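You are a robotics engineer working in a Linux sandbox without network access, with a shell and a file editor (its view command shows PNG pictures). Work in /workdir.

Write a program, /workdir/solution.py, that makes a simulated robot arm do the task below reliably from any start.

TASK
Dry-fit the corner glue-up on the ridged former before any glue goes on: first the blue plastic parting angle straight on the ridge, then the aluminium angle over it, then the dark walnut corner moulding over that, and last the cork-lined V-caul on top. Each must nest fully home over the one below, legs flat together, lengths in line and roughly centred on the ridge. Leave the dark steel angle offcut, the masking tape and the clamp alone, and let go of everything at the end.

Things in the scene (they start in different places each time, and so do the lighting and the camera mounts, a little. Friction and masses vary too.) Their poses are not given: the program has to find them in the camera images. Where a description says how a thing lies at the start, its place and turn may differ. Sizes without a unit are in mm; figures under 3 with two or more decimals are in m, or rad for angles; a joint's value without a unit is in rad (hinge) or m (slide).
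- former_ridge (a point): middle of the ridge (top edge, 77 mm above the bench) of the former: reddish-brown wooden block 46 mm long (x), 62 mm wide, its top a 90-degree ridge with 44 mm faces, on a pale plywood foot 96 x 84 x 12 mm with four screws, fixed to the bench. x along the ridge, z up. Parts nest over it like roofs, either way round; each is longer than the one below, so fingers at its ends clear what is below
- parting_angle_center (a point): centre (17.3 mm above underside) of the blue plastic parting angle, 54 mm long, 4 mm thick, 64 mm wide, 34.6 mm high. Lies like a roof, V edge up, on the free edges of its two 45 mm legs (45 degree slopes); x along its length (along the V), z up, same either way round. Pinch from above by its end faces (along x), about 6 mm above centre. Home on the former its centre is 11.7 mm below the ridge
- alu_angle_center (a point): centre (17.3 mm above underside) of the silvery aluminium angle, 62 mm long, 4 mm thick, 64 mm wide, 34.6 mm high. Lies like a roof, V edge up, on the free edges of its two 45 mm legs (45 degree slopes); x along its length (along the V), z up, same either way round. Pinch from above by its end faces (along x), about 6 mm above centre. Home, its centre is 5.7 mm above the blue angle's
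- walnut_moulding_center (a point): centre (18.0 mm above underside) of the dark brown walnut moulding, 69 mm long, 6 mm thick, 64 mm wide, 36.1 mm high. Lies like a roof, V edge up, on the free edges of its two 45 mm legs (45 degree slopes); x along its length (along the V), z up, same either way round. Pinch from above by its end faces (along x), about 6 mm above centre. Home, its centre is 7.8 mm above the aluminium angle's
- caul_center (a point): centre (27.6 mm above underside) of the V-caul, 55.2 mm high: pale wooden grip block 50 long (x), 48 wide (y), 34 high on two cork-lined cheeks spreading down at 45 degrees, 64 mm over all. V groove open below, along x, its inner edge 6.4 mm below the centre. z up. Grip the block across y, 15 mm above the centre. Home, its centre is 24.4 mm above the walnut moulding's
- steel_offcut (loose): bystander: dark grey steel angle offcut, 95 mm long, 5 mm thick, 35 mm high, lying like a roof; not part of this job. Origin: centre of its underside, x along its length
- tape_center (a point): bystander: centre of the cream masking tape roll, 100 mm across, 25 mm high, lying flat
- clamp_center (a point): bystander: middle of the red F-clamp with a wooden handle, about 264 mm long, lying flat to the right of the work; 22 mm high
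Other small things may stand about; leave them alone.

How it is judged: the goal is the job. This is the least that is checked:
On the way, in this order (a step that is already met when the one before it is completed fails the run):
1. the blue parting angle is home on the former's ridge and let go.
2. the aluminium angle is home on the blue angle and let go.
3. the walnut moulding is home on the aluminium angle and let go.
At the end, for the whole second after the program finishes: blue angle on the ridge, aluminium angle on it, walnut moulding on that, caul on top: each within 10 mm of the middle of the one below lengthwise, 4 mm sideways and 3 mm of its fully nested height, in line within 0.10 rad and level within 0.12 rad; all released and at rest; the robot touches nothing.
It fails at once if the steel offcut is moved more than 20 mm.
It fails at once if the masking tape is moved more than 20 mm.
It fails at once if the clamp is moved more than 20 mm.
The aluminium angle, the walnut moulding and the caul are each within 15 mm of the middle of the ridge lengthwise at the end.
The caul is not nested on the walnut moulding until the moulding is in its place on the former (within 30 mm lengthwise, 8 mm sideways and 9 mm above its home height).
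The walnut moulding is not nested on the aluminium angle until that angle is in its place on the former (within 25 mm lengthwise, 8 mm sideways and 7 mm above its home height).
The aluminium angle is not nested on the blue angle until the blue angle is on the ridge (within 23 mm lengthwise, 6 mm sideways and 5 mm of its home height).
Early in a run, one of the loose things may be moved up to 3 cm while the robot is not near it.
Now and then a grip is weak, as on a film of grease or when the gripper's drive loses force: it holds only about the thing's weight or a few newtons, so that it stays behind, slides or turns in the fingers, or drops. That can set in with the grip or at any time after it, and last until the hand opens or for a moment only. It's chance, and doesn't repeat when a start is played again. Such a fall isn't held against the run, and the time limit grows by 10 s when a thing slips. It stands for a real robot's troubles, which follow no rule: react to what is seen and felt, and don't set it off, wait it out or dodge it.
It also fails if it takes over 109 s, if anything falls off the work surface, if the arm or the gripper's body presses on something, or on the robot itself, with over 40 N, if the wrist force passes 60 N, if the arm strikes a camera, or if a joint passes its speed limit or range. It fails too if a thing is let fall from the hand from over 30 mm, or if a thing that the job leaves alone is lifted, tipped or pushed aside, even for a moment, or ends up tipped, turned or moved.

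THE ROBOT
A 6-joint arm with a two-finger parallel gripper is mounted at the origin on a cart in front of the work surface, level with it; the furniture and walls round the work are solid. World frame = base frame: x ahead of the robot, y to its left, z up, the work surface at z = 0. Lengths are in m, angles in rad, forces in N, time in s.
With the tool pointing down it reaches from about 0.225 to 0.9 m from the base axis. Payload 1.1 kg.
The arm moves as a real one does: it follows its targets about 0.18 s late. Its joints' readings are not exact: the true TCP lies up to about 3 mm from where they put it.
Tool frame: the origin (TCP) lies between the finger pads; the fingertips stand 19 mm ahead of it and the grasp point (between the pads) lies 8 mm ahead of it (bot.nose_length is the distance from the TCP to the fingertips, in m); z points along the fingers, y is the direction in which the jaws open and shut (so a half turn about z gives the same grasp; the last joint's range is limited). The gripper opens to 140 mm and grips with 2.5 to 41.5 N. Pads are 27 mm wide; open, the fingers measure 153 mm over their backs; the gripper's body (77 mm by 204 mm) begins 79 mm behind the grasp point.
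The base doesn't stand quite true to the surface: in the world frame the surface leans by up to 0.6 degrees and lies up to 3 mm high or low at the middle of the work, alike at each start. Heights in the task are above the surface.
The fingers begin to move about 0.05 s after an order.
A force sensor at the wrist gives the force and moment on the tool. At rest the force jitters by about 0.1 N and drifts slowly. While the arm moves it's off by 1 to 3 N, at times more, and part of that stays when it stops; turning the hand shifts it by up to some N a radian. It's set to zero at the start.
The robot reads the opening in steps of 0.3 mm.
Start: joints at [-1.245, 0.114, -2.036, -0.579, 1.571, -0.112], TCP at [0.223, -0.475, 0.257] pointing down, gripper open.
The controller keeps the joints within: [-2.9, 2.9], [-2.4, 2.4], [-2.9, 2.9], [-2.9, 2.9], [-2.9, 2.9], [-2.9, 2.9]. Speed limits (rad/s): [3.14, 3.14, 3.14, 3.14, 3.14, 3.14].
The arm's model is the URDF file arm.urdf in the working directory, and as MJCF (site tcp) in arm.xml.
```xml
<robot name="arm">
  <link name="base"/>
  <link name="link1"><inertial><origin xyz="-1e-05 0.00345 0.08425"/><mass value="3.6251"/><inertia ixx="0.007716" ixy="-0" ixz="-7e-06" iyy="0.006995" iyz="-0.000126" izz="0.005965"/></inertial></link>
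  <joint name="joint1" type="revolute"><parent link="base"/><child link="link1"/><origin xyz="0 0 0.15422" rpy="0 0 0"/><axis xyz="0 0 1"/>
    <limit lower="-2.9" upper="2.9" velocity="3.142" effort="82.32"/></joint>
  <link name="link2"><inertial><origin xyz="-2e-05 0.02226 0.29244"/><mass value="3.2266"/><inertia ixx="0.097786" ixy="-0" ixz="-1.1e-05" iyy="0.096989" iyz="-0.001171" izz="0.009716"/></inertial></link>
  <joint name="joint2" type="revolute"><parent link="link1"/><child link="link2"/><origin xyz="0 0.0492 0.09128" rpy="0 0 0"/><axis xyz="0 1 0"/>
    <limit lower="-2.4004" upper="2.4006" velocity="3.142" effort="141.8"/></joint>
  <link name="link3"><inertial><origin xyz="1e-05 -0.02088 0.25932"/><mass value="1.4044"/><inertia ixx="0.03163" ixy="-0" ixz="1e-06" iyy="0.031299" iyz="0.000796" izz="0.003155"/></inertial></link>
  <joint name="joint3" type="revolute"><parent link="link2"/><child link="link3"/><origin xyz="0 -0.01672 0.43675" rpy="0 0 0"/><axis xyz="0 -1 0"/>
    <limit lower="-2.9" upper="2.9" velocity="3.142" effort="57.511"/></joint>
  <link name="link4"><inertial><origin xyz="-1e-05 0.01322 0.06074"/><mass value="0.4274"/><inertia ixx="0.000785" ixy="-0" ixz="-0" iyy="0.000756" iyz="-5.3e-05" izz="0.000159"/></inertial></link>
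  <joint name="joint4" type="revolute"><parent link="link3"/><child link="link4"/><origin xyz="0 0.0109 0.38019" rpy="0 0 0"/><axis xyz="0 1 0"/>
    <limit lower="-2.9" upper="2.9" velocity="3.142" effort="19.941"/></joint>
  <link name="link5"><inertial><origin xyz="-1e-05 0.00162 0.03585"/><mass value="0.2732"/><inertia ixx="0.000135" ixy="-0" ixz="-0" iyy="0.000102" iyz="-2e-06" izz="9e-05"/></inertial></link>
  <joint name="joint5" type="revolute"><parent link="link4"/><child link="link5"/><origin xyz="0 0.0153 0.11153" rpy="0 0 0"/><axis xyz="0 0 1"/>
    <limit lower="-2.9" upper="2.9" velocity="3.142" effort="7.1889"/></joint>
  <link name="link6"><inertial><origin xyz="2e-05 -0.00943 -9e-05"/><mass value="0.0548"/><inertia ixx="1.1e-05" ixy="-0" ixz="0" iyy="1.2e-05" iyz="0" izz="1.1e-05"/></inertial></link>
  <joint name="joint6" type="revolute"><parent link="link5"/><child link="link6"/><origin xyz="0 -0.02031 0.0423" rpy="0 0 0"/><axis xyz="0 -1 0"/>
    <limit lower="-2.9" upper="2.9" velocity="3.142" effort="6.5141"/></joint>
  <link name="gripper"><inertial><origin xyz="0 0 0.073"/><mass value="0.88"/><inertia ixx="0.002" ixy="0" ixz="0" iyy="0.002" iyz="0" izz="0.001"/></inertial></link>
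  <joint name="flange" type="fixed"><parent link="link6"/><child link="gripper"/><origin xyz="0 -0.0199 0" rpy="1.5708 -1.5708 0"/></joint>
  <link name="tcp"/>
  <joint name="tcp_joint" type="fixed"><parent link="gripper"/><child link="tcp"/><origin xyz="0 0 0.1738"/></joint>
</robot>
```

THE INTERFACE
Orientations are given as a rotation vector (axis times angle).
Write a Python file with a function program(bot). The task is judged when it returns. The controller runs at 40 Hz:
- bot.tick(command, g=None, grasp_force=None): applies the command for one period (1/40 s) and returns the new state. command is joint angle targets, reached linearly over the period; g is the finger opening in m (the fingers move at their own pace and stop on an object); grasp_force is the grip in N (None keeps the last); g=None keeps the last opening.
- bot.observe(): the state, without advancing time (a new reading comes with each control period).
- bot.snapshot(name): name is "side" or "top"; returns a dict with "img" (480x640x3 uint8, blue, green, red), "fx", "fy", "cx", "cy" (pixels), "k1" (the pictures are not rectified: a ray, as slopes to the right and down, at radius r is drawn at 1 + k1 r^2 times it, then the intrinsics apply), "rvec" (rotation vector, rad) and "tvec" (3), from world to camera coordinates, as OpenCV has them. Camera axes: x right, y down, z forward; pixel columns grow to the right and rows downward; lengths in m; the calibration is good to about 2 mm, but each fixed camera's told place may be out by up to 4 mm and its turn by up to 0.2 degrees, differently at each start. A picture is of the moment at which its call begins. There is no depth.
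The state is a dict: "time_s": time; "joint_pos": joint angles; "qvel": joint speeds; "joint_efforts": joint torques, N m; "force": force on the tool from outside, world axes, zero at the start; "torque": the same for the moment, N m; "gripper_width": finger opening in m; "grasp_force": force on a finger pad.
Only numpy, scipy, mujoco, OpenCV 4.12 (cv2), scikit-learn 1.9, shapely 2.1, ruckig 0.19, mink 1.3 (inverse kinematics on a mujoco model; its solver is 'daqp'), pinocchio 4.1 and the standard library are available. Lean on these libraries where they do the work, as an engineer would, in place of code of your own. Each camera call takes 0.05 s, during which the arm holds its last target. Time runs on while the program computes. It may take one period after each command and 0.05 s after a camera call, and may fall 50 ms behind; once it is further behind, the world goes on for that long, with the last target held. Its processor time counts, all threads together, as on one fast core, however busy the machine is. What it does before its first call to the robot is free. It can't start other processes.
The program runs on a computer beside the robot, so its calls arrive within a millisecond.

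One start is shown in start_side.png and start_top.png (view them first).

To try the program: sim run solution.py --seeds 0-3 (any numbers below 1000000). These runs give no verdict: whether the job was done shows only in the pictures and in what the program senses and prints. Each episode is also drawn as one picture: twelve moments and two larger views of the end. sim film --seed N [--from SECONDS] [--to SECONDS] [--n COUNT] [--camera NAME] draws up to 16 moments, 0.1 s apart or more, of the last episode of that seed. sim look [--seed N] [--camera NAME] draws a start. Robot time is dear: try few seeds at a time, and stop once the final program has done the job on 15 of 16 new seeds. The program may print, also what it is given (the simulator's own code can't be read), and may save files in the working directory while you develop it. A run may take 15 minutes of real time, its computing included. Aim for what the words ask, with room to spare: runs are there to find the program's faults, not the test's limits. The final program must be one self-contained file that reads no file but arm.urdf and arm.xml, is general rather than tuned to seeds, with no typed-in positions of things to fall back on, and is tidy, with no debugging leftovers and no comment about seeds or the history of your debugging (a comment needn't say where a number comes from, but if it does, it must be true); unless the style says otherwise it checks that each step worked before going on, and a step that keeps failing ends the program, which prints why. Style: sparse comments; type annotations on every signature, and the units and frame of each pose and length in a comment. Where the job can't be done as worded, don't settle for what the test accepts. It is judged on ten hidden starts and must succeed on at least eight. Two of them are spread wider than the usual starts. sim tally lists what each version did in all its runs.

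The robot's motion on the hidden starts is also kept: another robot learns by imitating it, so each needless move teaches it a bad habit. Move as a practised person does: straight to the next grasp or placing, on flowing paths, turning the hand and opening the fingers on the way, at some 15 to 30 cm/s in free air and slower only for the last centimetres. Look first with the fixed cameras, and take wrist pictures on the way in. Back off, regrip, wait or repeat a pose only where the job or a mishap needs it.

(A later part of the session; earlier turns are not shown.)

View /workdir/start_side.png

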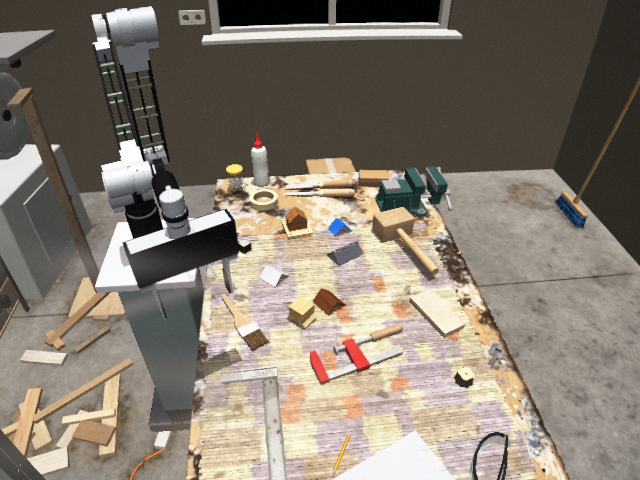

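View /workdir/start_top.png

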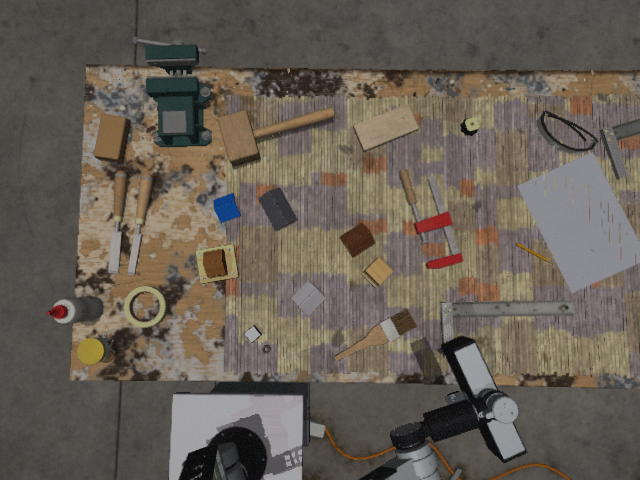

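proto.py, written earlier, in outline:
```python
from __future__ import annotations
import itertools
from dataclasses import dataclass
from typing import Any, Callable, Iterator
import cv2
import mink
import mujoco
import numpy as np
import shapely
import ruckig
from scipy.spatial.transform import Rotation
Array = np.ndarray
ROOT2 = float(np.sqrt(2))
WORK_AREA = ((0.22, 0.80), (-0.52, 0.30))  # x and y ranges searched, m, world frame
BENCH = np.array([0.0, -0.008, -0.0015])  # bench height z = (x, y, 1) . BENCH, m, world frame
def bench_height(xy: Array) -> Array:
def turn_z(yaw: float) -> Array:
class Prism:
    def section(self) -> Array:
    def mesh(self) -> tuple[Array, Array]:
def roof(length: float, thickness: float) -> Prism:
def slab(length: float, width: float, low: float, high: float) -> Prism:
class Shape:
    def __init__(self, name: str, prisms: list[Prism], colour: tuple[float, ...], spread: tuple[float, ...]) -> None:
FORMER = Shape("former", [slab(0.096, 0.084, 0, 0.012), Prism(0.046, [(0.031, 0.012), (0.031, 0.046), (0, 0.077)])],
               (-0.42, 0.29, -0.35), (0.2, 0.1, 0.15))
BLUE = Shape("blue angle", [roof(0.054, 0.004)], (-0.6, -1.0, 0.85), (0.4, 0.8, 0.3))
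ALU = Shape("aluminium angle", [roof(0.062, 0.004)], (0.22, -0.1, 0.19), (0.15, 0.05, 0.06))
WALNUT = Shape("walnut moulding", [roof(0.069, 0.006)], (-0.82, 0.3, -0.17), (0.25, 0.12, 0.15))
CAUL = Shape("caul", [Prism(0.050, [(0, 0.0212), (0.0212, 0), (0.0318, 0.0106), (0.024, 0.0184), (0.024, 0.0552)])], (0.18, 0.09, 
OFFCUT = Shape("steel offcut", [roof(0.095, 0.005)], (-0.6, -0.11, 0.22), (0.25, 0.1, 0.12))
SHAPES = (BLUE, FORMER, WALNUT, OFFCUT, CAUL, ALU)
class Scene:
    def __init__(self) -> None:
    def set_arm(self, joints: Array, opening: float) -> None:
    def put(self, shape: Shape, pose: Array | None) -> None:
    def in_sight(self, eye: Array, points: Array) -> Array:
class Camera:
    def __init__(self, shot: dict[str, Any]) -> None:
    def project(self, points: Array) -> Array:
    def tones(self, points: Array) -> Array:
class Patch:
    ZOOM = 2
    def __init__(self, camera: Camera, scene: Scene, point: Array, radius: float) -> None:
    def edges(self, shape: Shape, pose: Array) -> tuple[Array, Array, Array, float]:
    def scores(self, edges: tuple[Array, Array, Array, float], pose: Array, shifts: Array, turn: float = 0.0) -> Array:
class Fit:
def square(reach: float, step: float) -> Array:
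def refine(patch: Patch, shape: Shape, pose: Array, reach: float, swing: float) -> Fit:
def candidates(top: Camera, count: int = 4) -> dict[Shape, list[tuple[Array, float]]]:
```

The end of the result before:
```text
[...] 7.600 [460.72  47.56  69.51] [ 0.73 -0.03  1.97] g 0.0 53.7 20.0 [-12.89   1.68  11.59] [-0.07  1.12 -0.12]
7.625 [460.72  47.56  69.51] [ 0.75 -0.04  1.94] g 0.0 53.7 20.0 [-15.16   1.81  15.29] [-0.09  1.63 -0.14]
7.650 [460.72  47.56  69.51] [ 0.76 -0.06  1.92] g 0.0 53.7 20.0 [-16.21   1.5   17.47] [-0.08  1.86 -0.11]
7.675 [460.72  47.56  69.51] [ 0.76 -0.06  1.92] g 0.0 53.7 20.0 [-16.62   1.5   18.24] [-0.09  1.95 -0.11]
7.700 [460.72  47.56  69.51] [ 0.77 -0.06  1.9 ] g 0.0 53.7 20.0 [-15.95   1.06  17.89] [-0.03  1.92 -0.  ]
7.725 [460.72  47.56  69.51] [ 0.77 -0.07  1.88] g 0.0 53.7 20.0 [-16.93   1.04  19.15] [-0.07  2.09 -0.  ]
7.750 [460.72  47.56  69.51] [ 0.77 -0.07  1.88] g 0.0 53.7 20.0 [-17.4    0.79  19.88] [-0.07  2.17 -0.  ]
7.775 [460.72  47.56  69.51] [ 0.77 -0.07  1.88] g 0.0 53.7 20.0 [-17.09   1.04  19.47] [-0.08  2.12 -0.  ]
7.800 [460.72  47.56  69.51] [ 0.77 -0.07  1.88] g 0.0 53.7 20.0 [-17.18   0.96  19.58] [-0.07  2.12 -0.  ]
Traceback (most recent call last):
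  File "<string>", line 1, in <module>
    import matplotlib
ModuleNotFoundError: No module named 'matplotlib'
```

```bash
cd /workdir; cat > ov.py <<'E'
import pickle,sys
from proto import *
log,shots=pickle.load(open(f'data/r{sys.argv[1]}.pkl','rb'))
sc=Scene();T=[]
for i in map(int,sys.argv[2:]):
    n,st,r=shots[i];c=Camera(r);sc.set_arm(st['joint_pos'],st['gripper_width'])
    p=sc.data.site_xpos[0]+[0,0,.04];m=np.round(c.project(p));h=50;Z=5
    im=cv2.resize(cv2.getRectSubPix(c.image,(2*h+1,2*h+1),tuple(m)),None,fx=Z,fy=Z,interpolation=cv2.INTER_CUBIC)
    im=(255*(im/255.)**.7).astype('u1')
    for g in range(sc.model.ngeom):
        if sc.model.geom_type[g]==6:
            V=np.array(list(itertools.product((-1,1),repeat=3)))
            U=(c.project(sc.data.geom_xpos[g]+V*sc.model.geom_size[g]@sc.data.geom_xmat[g].reshape(3,3).T)-m+h+.5)*Z
            for a,b in itertools.combinations(range(8),2):
                if (V[a]!=V[b]).sum()==1: cv2.line(im,tuple(U[a].astype(int)),tuple(U[b].astype(int)),(0,255,0),1)
    T.append(im)
cv2.imwrite('pics/ov.png',np.vstack([np.hstack(T[i:i+3]) for i in range(0,len(T),3)]))
E
python ov.py 2228344114 2 5 6 7 10 11 15 20 21
```

View /workdir/pics/ov.png

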